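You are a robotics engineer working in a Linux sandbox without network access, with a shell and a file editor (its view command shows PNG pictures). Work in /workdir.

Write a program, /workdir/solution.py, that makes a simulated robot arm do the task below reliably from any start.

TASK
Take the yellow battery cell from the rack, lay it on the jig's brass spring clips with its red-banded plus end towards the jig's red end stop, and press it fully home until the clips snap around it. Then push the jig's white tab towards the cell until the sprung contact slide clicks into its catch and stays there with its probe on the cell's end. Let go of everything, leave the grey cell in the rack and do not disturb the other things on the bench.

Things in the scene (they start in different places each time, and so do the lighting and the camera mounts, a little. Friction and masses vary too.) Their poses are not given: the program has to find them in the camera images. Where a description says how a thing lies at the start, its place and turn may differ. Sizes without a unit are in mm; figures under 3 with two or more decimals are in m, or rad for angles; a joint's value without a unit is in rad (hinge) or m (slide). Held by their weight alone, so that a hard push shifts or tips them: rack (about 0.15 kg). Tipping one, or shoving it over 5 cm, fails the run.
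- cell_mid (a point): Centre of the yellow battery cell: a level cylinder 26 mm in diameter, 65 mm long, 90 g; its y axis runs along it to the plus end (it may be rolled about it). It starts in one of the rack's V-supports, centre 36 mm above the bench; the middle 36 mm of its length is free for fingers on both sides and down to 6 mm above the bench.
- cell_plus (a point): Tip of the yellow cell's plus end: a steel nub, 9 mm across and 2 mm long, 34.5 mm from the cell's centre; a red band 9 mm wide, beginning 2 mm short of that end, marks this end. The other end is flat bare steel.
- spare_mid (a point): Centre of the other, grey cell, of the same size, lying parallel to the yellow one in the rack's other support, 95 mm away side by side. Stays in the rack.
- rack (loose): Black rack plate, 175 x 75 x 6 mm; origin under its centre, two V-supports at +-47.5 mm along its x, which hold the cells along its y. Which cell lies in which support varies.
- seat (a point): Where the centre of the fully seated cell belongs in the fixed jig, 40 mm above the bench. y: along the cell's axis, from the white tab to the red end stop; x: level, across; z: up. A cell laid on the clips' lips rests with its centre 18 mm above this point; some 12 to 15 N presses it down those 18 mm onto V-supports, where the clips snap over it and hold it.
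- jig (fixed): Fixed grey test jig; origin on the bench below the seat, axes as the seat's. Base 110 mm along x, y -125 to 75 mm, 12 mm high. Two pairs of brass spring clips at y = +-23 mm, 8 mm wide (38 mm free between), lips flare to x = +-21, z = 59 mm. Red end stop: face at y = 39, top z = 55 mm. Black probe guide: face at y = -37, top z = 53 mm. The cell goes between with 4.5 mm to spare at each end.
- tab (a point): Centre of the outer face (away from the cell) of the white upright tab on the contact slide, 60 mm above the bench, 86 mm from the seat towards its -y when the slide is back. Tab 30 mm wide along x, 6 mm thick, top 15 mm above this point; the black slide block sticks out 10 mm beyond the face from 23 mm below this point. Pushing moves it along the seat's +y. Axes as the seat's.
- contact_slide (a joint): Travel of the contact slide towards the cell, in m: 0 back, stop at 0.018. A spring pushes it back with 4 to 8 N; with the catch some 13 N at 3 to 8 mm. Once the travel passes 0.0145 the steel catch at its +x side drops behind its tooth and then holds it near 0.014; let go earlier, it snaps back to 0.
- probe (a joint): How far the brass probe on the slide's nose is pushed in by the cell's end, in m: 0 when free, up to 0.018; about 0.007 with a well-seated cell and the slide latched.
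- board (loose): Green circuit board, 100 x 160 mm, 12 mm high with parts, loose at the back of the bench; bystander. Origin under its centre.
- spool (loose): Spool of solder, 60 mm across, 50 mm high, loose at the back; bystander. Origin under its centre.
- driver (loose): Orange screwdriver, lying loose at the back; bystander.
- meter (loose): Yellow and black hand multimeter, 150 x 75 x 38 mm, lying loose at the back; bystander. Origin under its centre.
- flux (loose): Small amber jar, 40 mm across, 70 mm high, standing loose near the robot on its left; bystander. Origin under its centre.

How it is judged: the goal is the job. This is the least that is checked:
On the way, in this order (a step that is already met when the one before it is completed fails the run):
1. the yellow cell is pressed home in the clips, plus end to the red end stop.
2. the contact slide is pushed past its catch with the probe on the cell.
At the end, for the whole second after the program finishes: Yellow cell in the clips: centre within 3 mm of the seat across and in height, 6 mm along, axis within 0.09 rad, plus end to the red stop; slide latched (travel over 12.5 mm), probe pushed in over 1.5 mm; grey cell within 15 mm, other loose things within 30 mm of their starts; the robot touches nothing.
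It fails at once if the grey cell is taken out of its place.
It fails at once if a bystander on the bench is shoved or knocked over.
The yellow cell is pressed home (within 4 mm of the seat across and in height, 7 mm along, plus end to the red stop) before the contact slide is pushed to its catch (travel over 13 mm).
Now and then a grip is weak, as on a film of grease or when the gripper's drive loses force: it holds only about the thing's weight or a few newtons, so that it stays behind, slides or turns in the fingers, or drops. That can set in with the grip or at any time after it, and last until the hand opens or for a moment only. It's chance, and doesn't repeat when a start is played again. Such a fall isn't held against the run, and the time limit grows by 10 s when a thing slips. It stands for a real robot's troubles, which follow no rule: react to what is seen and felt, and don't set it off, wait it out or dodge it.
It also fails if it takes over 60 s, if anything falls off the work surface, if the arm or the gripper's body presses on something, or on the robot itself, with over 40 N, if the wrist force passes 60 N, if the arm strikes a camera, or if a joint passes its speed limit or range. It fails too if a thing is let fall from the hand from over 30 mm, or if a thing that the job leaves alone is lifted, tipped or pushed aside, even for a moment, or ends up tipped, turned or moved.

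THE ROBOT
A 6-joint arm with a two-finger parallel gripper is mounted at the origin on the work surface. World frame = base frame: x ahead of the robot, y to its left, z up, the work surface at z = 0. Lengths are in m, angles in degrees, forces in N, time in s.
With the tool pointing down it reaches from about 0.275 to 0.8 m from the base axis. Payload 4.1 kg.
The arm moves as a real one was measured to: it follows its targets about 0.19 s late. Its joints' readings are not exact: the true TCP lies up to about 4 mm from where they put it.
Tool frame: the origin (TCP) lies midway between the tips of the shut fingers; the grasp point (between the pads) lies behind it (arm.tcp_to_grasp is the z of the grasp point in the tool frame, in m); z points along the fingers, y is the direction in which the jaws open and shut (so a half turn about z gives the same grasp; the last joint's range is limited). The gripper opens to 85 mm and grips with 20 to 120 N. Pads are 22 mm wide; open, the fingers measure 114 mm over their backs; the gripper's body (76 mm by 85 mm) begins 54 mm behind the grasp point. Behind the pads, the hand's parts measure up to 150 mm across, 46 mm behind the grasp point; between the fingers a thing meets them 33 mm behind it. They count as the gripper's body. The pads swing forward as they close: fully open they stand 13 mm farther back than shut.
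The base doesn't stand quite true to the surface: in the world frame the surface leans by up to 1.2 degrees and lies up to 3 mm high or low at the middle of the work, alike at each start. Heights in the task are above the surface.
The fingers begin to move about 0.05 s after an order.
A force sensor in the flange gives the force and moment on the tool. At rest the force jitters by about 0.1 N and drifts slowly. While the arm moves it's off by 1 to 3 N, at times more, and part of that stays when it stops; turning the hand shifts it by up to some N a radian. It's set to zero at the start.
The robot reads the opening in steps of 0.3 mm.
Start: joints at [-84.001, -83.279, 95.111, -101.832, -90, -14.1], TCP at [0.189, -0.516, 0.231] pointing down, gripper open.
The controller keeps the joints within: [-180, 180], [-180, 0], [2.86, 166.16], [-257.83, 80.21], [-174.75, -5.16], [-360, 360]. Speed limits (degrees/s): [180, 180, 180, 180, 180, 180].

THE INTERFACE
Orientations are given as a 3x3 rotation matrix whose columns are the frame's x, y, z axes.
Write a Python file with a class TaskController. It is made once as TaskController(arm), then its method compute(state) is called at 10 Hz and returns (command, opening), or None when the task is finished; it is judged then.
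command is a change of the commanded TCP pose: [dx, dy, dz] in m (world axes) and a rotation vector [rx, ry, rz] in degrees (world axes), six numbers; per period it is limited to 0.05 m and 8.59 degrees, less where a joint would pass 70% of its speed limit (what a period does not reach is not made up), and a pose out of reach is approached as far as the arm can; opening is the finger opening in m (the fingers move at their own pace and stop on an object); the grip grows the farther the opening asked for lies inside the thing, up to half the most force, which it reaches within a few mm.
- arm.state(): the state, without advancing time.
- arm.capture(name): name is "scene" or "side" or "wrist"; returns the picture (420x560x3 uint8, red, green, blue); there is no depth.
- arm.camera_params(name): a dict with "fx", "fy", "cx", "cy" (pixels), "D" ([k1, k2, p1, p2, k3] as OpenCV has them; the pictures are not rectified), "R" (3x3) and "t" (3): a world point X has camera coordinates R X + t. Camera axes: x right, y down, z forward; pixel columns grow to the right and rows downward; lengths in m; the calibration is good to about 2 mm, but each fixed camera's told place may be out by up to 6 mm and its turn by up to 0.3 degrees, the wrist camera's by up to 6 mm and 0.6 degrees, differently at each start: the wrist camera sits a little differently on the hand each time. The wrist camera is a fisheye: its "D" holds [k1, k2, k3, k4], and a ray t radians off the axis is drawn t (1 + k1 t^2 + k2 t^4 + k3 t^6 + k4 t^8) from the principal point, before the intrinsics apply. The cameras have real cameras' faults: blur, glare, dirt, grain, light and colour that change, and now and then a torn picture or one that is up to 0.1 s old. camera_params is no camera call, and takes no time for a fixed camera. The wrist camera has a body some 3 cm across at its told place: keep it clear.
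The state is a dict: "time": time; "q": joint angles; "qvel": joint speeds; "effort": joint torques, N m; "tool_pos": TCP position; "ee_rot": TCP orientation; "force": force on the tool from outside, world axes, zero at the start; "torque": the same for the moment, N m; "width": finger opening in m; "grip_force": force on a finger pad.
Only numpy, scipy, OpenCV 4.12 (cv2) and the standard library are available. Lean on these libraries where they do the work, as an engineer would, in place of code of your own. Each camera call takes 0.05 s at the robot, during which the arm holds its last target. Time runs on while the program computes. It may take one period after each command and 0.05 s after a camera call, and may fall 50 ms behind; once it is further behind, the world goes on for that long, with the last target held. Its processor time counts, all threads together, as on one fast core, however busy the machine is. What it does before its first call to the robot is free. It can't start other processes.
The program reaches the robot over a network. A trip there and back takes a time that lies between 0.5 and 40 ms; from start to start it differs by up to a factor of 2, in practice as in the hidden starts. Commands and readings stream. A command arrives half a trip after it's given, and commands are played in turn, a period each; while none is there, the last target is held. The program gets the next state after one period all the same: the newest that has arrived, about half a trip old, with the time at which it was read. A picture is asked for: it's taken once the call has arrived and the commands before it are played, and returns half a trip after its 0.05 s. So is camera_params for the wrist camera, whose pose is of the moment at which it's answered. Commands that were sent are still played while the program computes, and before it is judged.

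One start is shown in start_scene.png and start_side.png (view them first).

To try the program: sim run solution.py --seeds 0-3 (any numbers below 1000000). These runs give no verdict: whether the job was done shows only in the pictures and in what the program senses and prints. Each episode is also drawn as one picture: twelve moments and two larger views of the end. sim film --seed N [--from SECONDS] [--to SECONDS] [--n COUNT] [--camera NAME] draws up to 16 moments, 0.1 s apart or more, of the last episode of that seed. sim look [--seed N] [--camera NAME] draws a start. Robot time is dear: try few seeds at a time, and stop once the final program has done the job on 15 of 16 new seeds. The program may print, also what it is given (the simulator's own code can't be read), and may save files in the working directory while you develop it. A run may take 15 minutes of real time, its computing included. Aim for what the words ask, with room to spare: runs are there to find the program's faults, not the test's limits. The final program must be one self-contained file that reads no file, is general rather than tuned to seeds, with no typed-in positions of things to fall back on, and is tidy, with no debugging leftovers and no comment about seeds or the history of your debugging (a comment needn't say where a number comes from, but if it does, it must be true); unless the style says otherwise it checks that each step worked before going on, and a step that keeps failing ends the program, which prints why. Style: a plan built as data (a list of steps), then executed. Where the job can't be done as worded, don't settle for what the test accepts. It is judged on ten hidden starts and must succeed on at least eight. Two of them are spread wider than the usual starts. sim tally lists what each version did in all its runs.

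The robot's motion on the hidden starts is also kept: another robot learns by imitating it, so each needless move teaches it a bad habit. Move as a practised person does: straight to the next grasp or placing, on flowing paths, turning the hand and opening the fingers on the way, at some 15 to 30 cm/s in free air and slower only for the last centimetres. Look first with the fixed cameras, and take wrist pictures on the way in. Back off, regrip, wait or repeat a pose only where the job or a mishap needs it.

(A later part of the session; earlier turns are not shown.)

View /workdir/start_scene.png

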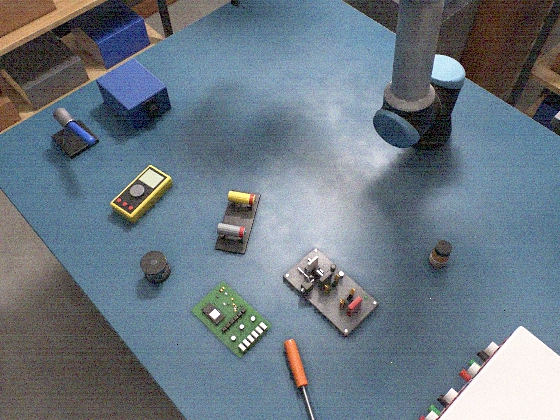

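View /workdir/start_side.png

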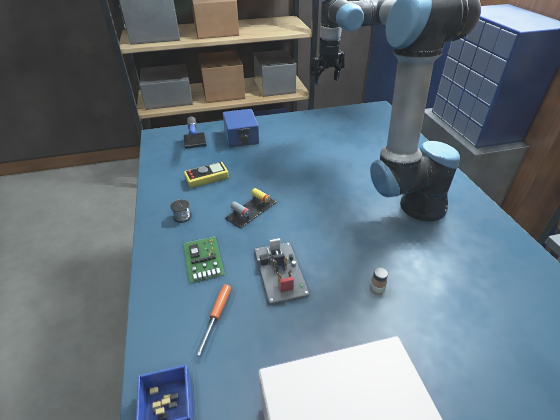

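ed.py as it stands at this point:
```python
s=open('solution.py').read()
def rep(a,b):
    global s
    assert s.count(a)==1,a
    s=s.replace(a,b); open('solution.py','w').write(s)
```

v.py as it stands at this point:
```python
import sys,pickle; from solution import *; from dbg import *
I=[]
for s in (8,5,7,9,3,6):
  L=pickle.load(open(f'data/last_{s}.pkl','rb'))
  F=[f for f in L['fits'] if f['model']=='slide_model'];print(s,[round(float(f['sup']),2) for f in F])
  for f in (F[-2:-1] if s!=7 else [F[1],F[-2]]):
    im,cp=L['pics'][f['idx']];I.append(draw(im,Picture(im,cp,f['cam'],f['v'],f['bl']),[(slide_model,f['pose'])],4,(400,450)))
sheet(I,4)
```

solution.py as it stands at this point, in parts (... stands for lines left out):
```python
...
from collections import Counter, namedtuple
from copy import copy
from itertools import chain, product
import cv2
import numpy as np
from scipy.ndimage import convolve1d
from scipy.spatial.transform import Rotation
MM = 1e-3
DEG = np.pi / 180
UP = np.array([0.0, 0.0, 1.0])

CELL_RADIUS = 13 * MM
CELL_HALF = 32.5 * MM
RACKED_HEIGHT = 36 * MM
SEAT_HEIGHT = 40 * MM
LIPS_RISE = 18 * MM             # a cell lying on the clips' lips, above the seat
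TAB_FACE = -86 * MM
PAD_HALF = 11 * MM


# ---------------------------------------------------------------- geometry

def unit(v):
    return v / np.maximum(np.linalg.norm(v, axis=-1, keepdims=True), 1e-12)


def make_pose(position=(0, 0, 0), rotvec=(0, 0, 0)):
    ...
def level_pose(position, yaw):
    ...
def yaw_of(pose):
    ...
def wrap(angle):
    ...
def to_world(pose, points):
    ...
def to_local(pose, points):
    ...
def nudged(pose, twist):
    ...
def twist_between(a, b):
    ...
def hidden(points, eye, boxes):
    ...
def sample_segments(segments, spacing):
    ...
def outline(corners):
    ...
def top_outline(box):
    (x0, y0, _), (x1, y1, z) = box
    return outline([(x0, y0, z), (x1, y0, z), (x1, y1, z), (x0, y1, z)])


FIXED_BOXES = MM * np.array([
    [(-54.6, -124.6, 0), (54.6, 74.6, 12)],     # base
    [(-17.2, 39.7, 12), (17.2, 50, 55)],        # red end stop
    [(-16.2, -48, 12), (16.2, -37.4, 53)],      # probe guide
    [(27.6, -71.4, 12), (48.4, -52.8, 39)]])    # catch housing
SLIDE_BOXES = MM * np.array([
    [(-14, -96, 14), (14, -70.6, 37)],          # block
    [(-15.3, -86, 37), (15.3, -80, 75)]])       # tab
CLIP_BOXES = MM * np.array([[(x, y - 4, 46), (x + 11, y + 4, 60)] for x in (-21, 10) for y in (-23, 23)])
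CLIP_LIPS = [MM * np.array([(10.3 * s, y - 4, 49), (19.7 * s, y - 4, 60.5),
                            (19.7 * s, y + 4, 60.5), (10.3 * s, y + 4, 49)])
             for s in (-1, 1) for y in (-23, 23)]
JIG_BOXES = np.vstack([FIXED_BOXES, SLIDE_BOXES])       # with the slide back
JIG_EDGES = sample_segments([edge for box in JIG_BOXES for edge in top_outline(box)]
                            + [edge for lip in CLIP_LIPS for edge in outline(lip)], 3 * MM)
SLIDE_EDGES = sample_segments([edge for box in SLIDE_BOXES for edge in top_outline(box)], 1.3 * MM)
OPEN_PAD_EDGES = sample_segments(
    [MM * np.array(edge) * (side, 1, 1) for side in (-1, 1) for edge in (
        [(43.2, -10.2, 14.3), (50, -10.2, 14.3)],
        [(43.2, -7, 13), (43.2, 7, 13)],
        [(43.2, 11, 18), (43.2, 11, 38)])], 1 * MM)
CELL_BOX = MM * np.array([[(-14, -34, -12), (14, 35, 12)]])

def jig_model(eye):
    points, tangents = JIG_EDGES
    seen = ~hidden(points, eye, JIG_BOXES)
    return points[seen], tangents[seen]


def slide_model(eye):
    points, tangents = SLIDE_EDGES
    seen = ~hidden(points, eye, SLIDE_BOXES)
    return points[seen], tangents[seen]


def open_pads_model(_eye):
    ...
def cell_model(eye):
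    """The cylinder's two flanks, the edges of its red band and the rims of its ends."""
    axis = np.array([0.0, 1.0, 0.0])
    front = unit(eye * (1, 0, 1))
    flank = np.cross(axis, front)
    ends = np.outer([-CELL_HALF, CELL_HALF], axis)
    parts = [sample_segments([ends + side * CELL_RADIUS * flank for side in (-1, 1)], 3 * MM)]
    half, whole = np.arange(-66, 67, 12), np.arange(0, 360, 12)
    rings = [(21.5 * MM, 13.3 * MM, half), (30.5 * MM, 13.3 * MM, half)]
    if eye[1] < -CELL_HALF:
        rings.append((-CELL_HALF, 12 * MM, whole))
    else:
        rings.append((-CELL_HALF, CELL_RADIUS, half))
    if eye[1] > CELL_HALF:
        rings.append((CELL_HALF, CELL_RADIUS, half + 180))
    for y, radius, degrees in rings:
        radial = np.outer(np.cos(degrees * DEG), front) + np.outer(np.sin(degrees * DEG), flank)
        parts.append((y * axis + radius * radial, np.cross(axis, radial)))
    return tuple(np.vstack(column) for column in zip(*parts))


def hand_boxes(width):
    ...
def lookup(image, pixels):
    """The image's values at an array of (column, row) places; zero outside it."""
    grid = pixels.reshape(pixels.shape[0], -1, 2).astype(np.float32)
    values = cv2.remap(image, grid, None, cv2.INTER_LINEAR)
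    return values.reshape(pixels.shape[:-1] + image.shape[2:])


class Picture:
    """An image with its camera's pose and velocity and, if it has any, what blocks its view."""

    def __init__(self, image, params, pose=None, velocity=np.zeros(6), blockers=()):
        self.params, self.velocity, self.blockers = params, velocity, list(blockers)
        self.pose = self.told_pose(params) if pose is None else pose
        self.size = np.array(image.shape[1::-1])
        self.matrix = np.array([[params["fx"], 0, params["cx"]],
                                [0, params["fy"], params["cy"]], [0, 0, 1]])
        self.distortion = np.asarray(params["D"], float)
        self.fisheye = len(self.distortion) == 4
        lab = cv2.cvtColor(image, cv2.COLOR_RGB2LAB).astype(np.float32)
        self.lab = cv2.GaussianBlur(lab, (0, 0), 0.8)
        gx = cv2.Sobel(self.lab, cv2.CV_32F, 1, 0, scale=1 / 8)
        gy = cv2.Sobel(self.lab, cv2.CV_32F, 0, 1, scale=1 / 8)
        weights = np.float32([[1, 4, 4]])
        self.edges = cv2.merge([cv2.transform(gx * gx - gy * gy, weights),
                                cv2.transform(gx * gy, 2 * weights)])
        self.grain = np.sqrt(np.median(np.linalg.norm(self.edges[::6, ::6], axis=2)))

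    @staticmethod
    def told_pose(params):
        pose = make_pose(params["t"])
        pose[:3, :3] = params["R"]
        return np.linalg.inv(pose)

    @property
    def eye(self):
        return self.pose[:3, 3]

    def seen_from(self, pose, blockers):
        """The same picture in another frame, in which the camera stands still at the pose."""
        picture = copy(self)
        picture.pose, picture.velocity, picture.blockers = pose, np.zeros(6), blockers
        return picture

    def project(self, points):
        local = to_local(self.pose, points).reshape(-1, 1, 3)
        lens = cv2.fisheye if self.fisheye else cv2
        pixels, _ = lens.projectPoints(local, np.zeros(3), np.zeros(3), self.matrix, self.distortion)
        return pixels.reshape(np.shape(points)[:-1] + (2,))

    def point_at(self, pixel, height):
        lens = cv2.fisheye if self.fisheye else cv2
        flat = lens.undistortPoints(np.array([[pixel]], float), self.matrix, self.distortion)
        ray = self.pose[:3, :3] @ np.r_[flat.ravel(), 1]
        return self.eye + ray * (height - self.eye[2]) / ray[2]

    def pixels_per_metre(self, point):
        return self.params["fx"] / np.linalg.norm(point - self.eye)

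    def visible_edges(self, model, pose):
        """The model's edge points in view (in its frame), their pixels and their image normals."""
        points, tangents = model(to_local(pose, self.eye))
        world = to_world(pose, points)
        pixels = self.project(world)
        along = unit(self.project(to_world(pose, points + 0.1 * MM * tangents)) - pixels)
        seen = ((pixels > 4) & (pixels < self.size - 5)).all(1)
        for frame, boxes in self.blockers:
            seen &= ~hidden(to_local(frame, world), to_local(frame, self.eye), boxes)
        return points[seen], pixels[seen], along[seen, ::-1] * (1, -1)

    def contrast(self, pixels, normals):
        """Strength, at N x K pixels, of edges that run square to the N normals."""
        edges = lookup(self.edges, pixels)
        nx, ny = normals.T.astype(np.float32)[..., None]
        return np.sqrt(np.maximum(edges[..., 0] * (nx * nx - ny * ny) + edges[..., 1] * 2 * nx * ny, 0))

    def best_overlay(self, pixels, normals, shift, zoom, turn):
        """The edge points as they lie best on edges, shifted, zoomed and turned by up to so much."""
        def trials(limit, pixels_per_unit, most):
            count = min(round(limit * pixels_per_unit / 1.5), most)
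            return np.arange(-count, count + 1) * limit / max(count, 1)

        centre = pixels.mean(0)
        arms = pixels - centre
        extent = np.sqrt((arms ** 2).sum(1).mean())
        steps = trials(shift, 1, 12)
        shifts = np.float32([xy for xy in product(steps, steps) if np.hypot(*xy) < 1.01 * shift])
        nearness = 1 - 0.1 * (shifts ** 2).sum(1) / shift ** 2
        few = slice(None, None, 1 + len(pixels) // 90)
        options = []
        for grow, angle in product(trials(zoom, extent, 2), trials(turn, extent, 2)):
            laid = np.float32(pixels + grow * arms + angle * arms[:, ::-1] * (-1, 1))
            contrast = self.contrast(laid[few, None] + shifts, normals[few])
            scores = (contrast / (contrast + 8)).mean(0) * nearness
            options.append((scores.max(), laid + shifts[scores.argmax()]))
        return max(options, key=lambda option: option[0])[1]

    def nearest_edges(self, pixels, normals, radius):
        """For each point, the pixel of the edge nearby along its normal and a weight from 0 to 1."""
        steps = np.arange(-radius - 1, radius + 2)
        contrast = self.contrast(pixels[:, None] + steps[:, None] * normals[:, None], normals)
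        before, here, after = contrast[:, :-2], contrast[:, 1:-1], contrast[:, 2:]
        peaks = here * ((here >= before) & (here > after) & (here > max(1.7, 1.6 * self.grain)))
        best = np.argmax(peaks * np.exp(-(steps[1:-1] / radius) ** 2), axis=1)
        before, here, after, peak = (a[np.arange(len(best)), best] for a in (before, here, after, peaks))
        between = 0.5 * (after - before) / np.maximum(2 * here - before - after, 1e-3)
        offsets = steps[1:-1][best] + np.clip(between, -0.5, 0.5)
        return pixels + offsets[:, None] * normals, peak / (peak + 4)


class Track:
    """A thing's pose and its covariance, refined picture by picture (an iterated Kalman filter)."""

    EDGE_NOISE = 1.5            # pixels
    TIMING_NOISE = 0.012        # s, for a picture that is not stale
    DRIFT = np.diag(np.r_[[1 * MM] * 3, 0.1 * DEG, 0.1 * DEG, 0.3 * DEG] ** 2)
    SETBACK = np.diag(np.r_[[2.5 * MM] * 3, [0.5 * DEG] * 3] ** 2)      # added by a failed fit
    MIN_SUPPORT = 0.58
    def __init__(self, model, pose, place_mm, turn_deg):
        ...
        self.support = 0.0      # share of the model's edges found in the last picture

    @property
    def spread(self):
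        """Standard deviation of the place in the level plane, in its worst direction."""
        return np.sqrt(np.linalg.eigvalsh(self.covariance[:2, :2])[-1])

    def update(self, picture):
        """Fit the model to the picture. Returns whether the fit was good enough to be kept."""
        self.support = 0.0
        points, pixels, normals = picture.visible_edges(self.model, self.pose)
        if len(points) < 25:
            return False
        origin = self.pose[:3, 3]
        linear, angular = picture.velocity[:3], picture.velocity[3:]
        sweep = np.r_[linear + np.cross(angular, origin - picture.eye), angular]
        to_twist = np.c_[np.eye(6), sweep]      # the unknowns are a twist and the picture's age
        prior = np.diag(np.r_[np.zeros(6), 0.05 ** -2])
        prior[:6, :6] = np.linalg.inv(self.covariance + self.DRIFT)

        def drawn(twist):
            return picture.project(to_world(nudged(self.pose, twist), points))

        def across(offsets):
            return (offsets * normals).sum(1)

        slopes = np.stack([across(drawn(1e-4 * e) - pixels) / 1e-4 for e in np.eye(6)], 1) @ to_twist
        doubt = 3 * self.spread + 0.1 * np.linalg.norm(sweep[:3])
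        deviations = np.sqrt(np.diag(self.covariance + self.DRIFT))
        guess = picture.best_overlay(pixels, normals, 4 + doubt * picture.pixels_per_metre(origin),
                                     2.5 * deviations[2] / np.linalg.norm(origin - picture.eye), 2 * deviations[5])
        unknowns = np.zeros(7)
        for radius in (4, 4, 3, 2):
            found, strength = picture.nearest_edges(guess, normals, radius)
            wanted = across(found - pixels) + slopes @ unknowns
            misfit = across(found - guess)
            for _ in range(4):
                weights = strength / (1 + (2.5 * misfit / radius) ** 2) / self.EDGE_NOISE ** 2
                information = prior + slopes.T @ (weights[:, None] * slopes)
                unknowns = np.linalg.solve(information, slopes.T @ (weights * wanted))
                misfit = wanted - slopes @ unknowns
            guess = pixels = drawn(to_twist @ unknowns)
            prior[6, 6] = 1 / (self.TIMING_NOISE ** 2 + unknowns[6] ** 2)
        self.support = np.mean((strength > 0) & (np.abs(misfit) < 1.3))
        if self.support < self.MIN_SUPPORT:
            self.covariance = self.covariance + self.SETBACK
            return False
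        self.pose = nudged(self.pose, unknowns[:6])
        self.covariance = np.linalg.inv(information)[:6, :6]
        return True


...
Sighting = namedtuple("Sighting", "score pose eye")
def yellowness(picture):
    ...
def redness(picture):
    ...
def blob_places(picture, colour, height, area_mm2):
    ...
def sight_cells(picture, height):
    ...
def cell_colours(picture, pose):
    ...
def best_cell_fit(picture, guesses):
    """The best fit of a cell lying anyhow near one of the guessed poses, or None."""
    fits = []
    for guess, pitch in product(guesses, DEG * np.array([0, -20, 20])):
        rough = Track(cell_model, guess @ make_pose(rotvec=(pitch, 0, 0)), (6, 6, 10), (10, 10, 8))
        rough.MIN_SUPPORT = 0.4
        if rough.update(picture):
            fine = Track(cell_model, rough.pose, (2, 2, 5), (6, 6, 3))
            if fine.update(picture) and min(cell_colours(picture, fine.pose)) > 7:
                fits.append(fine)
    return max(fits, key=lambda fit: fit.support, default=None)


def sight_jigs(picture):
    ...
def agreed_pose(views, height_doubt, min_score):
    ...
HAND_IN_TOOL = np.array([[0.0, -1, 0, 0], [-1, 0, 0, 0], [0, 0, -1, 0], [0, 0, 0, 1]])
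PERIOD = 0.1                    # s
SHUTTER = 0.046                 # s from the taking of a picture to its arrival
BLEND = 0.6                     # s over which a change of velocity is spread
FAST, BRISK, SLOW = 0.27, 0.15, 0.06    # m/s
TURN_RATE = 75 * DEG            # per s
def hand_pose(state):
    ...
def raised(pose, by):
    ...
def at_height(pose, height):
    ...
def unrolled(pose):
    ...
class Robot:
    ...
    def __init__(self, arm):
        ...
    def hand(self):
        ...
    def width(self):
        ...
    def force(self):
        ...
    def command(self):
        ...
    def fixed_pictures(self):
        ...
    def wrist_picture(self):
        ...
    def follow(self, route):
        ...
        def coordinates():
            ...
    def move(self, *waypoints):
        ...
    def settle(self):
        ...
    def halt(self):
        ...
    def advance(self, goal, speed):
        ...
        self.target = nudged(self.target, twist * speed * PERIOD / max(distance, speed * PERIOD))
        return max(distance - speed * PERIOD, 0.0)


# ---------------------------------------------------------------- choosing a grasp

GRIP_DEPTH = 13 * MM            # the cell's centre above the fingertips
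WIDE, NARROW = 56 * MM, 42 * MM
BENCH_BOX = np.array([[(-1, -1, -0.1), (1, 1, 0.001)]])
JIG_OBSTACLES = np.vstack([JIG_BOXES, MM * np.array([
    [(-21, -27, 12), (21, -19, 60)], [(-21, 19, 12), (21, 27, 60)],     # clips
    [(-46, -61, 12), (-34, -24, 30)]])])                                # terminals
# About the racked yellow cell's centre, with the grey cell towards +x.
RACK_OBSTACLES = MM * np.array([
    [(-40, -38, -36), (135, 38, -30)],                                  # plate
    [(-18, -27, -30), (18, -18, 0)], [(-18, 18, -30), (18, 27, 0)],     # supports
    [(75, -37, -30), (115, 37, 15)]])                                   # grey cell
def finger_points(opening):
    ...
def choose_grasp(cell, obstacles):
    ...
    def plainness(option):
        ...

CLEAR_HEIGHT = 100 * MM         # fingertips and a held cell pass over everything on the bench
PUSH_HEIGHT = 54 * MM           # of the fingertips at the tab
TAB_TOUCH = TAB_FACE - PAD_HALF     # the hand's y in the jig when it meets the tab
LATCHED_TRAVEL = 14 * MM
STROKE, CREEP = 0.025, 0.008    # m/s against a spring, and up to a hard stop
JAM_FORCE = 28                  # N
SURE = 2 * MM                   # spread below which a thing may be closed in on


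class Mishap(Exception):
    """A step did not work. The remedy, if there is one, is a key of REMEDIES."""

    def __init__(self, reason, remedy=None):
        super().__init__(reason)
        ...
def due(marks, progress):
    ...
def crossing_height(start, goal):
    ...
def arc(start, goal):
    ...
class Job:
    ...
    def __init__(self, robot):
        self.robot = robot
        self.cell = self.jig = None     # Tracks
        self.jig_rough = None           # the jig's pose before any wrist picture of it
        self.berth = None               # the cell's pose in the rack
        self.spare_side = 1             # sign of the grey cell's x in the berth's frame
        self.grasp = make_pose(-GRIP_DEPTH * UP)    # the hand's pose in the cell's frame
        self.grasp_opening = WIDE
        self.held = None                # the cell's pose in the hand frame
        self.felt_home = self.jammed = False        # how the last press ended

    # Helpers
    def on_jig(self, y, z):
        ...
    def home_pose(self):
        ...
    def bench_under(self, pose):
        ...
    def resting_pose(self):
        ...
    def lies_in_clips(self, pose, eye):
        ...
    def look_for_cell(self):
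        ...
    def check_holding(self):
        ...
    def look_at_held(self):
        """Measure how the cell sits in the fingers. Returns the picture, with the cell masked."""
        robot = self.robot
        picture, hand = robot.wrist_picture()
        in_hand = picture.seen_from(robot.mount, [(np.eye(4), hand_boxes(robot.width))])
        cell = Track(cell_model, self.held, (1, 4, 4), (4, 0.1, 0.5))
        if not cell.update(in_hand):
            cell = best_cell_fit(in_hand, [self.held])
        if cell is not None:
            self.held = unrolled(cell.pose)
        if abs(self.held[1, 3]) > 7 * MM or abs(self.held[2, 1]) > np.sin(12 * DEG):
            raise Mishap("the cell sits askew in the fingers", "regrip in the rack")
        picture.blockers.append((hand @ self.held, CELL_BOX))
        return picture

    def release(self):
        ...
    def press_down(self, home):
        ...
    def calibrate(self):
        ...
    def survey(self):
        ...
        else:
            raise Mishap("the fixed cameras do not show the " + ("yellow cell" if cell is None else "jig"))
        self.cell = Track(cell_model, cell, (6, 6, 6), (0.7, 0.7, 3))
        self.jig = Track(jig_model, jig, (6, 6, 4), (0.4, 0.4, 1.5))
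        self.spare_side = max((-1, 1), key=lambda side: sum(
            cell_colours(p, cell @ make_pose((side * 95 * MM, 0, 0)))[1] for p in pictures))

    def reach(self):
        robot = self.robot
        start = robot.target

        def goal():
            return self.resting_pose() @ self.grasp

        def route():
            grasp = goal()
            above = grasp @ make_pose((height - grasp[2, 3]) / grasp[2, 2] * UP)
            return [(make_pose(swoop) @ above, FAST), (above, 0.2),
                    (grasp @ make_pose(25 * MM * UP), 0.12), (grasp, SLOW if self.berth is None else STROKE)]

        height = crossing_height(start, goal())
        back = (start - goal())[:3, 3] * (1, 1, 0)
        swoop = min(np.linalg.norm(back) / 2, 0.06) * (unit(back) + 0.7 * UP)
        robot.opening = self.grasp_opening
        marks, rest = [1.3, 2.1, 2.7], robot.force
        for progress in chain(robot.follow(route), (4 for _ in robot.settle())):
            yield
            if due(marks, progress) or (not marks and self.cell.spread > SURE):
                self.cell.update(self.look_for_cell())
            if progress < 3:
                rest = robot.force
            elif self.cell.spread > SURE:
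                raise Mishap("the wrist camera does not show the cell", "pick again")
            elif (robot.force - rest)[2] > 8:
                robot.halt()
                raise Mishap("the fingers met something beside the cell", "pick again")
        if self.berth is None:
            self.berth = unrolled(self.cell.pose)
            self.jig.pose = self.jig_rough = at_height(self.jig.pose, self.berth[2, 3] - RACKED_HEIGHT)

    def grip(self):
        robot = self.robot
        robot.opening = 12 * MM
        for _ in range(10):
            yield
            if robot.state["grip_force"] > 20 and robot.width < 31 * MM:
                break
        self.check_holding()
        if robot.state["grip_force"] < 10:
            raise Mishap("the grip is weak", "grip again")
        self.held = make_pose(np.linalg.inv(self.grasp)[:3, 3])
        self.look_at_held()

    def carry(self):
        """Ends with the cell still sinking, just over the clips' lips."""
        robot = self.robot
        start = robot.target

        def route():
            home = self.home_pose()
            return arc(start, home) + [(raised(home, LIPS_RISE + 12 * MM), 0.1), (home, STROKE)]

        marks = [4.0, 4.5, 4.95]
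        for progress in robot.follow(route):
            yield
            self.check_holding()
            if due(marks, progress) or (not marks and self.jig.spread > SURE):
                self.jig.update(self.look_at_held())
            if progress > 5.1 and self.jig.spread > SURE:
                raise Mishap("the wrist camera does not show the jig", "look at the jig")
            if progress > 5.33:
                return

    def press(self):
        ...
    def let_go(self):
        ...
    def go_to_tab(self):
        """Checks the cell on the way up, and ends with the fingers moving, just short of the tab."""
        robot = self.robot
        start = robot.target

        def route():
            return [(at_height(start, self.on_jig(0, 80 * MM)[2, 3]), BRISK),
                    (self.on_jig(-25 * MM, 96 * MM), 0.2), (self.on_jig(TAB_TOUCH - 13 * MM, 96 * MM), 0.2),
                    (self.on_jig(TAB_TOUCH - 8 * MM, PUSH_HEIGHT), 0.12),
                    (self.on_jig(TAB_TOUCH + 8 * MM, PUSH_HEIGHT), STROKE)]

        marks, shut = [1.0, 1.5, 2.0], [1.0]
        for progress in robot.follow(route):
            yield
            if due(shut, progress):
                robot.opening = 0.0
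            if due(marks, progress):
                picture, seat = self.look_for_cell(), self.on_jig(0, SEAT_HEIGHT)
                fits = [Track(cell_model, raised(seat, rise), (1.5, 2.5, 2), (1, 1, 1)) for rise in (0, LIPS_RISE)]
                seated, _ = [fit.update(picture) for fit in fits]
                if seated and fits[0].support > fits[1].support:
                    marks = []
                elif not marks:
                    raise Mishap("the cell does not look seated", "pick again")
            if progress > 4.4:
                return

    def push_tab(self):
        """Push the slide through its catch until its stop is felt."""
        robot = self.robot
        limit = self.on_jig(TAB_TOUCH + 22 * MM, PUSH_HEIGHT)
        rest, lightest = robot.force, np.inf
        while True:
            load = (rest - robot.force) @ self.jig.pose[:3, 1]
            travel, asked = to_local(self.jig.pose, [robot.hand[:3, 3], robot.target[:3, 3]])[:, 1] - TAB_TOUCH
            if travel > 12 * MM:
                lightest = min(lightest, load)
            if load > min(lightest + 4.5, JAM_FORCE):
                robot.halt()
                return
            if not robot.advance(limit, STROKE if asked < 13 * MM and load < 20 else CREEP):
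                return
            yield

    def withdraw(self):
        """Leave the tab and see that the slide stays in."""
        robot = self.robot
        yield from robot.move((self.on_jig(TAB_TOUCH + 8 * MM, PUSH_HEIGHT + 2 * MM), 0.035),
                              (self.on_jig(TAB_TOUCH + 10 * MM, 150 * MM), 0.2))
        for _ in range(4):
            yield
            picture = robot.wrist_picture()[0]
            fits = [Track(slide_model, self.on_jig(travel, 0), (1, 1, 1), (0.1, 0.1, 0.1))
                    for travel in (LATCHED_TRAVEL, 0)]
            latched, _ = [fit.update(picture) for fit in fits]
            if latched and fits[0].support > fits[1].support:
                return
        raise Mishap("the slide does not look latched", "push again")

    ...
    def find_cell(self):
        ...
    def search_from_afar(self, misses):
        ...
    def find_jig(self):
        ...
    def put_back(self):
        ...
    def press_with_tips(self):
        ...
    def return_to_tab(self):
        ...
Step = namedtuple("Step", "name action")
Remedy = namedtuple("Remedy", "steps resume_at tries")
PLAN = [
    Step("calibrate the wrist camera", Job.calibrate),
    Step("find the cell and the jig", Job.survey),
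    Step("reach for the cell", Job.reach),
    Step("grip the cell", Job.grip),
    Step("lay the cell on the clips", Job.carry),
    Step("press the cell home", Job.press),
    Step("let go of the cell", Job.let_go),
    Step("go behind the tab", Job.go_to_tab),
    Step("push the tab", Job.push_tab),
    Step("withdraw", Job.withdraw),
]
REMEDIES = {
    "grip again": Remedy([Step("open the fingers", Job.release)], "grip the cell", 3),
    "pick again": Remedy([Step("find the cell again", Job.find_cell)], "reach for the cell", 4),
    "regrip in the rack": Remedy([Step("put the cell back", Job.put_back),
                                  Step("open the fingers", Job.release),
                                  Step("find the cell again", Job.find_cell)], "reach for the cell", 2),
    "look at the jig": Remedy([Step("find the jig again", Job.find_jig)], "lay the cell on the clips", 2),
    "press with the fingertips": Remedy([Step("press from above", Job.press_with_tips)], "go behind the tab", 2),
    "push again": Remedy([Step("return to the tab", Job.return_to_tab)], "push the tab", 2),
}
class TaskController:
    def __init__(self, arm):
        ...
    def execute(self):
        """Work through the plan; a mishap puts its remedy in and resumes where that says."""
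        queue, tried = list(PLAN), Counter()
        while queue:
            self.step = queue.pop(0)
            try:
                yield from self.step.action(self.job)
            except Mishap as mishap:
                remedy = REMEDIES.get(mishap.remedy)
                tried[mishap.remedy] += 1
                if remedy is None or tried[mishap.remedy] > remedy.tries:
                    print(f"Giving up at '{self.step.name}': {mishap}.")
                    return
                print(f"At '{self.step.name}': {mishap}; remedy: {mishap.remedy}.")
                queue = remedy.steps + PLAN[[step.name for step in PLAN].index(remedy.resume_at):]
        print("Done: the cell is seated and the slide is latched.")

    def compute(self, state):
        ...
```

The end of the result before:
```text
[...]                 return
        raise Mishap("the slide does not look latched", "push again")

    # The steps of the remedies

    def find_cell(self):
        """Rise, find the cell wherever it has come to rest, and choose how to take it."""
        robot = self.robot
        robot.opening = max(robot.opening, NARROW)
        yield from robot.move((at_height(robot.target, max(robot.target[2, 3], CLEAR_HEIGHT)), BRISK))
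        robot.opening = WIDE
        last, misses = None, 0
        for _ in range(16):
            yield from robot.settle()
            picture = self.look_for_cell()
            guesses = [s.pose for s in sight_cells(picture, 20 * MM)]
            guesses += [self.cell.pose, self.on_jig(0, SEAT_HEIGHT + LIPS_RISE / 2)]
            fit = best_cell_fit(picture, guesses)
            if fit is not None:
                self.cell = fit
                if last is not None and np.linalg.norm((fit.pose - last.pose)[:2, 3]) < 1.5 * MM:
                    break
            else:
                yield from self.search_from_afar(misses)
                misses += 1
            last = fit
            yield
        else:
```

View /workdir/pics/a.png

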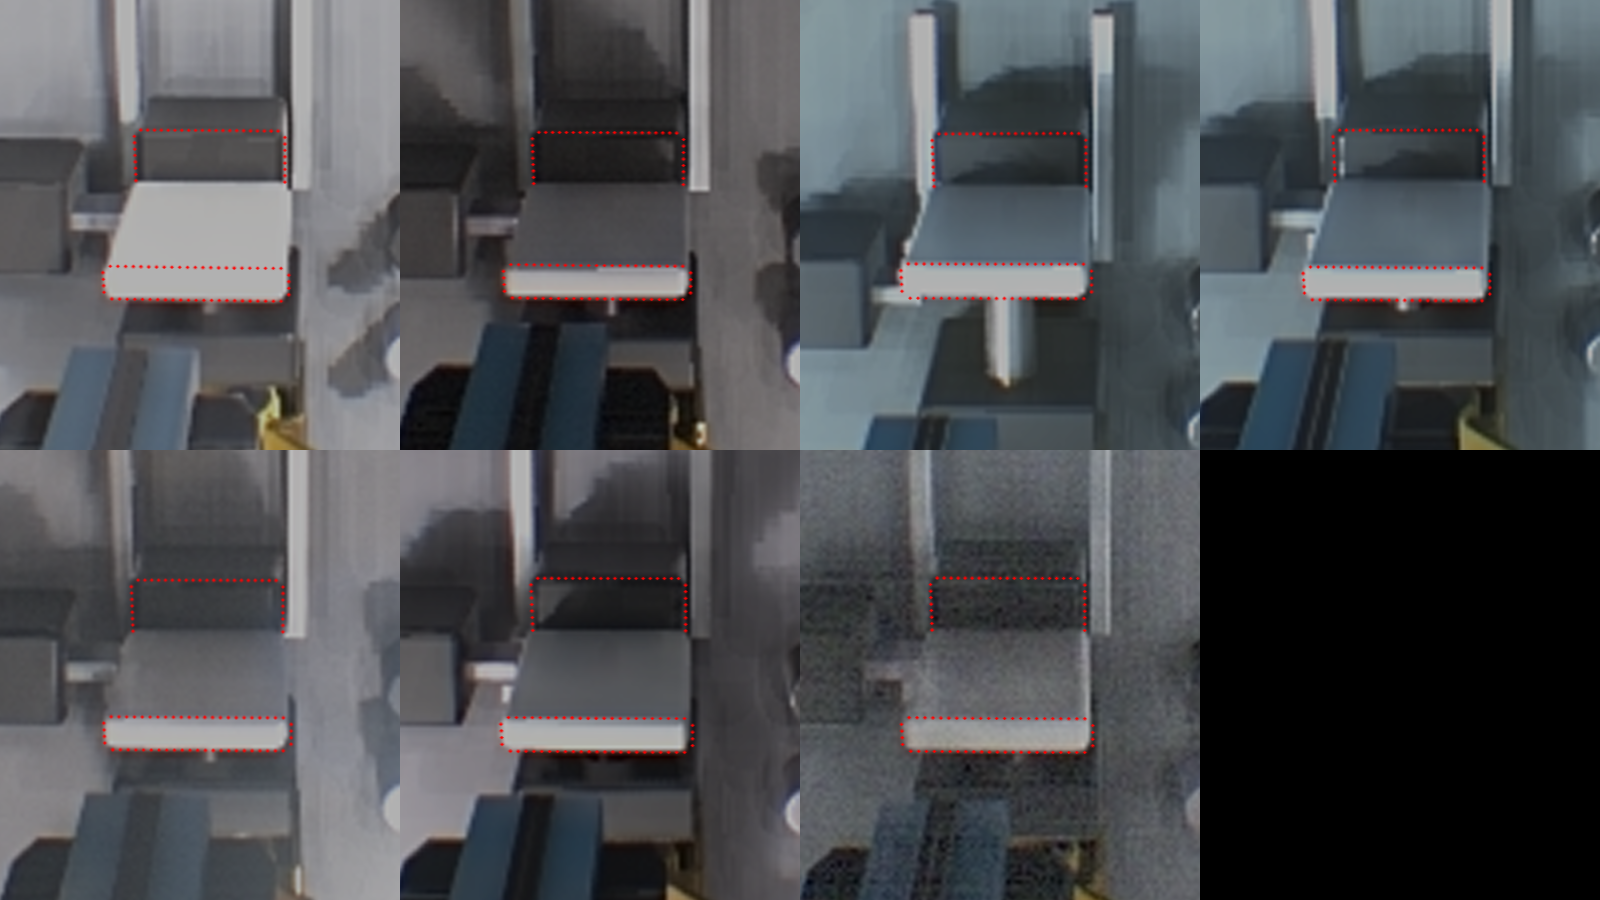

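```bash
cd /workdir; python - <<'E'
import ed; from ed import rep
rep("""SLIDE_EDGES = sample_segments([edge for box in SLIDE_BOXES for edge in top_outline(box)], 1.3 * MM)""",
"""TAB_OUTLINE = MM * np.array([(-15.3, -86, 75), (-15.3, -86, 37), (15.3, -86, 37), (15.3, -86, 75)])
SLIDE_EDGES = sample_segments([edge for box in SLIDE_BOXES for edge in top_outline(box)]
                              + outline(TAB_OUTLINE)[1:], 1.3 * MM)""")
rep("np.r_[[2.5 * MM] * 3, [0.5 * DEG] * 3] ** 2)      #","np.r_[1.5 * MM, 1.5 * MM, 3 * MM, 0, 0, 0.7 * DEG] ** 2)   #")
rep("""    def update(self, picture):""",'''    @property
    def wants_picture(self):
        return self.support < self.MIN_SUPPORT or self.spread > SURE

    def update(self, picture):''')
rep("SURE = 2 * MM                   # spread below which a thing may be closed in on\n","")
rep("PAD_HALF = 11 * MM\n","PAD_HALF = 11 * MM\nSURE = 2 * MM                   # uncertainty of place below which a thing may be closed in on\n")
rep("(not marks and self.cell.spread > SURE)","(not marks and progress < 3 and self.cell.wants_picture)")
rep("(not marks and self.jig.spread > SURE)","(not marks and self.jig.wants_picture)")
rep("    if eye[1] < -CELL_HALF:\n","    if unit(eye - ends[0])[1] < -0.1:       # the steel disc on the minus end shows\n")
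rep("key=lambda fit: fit.support, default=None)","key=lambda fit: fit.support - 0.5 * abs(fit.pose[2, 1]), default=None)")
rep("near one of the guessed poses, or None.","near one of the guesses, rather level than not, or None.")
rep("""        if abs(self.held[1, 3]) > 7 * MM""","""        if self.held[2, 3] < -5 * MM:
            raise Mishap("the cell has slid out of the fingers", "pick again")
        if abs(self.held[1, 3]) > 7 * MM""")
rep("""        for _ in range(10):
            yield
            if robot.state["grip_force"] > 20 and robot.width < 31 * MM:
                break
""","""        for _ in range(10):
            before = robot.width
            yield
            if robot.width < 28 * MM and (robot.state["grip_force"] > 20 or robot.width > before - 0.2 * MM):
                break
""")
rep("""marks, shut = [1.0, 1.5, 2.0], [1.0]""","marks = [1.0, 1.5, 2.0]")
rep("if due(shut, progress):","if progress >= 1:")
rep("""                    marks = []
""","""                    self.seat_error = to_local(seat, fits[0].pose[:3, 3])
                    marks = []
""")
rep("TAB_TOUCH + 22 * MM","TAB_TOUCH + 24 * MM")
rep("if load > min(lightest + 4.5, JAM_FORCE):","if load > JAM_FORCE or (travel > 15 * MM and load > lightest + 4.5):")
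rep("""fits[1].support:
                return
""","""fits[1].support:
                self.slide_travel = to_local(self.jig.pose, fits[0].pose[:3, 3])[1]
                return
""")
rep("""# how the last press ended
""","""# how the last press ended
        self.seat_error = self.slide_travel = None  # as seen at the final checks
""")
rep("""        print("Done: the cell is seated and the slide is latched.")""","""        across, along, up = self.job.seat_error / MM
        print(f"Done: cell seated ({across:.1f} across, {along:.1f} along, {up:.1f} mm up), "
              f"slide latched at {self.job.slide_travel / MM:.1f} mm.")""")
rep("""    def reach(self):
""",'''    def reach(self):
        """Swoop down around the cell, refining its pose from pictures on the way."""
''')
rep('''"""Ends with the cell still sinking, just over the clips' lips."""''','''"""Take the cell over, refining the jig's pose; ends still sinking, just above the lips."""''')
rep("""WIDE, NARROW = 56 * MM, 42 * MM""","""WIDE, NARROW = 56 * MM, 42 * MM     # openings""")
E
cat > v.py <<'E'
import pickle; from solution import *
for s in (8,5,7,9,3,6,2,1,4,12):
  L=pickle.load(open(f'data/last_{s}.pkl','rb'));o=[]
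  for f in [f for f in L['fits'] if f['model']=='slide_model']:
    T=Track(slide_model,f['p0'],(1,1,1),(.1,.1,.1));T.update(Picture(*L['pics'][f['idx']],f['cam'],f['v'],f['bl']));o.append(round(float(T.support),2))
  print(s,o)
E
python v.py; python -m pyflakes solution.py 2>&1 | head; sim run solution.py --seeds 200-203
```

```text
8 [0.78, 0.44]
5 [0.68, 0.43]
7 [0.42, 0.88, 0.49, 0.81, 0.48, 0.81, 0.46, 0.8, 0.85, 0.54]
9 [0.81, 0.46]
3 [0.82, 0.54]
6 [0.85, 0.41]
2 [0.71, 0.36]
1 [0.8, 0.51]
4 [0.91, 0.46]
12 [0.81, 0.57]
seed 200: ran (15.67 s, 0.24 s of it while the program computed)
  peaks (forces smoothed over 0.04 s; joint_speed as a share of its limit): {'wrist_N': 25.72, 'joint_speed': 0.22}
  printed:
    Done: cell seated (0.5 across, 0.3 along, 0.7 mm up), slide latched at 15.4 mm.
seed 201: ran (14.54 s, 0.12 s of it while the program computed)
  peaks (forces smoothed over 0.04 s; joint_speed as a share of its limit): {'wrist_N': 17.21, 'joint_speed': 0.25}
  printed:
    Done: cell seated (0.6 across, -0.3 along, 0.9 mm up), slide latched at 15.6 mm.
seed 202: ran (14.92 s, 0.21 s of it while the program computed)
  peaks (forces smoothed over 0.04 s; joint_speed as a share of its limit): {'wrist_N': 21.78, 'joint_speed': 0.22}
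  printed:
    Done: cell seated (-0.1 across, 1.4 along, 0.8 mm up), slide latched at 16.0 mm.
seed 203: ran (14.95 s, 0.12 s of it while the program computed)
  peaks (forces smoothed over 0.04 s; joint_speed as a share of its limit): {'wrist_N': 26.28, 'joint_speed': 0.25}
  printed:
    Done: cell seated (0.6 across, -0.2 along, 0.4 mm up), slide latched at 14.9 mm.
seed 200 drawn, picture: /workdir/pics/film_20_200.png
seed 201 drawn, picture: /workdir/pics/film_20_201.png
seed 202 drawn, picture: /workdir/pics/film_20_202.png
seed 203 drawn, picture: /workdir/pics/film_20_203.png
4 run
```

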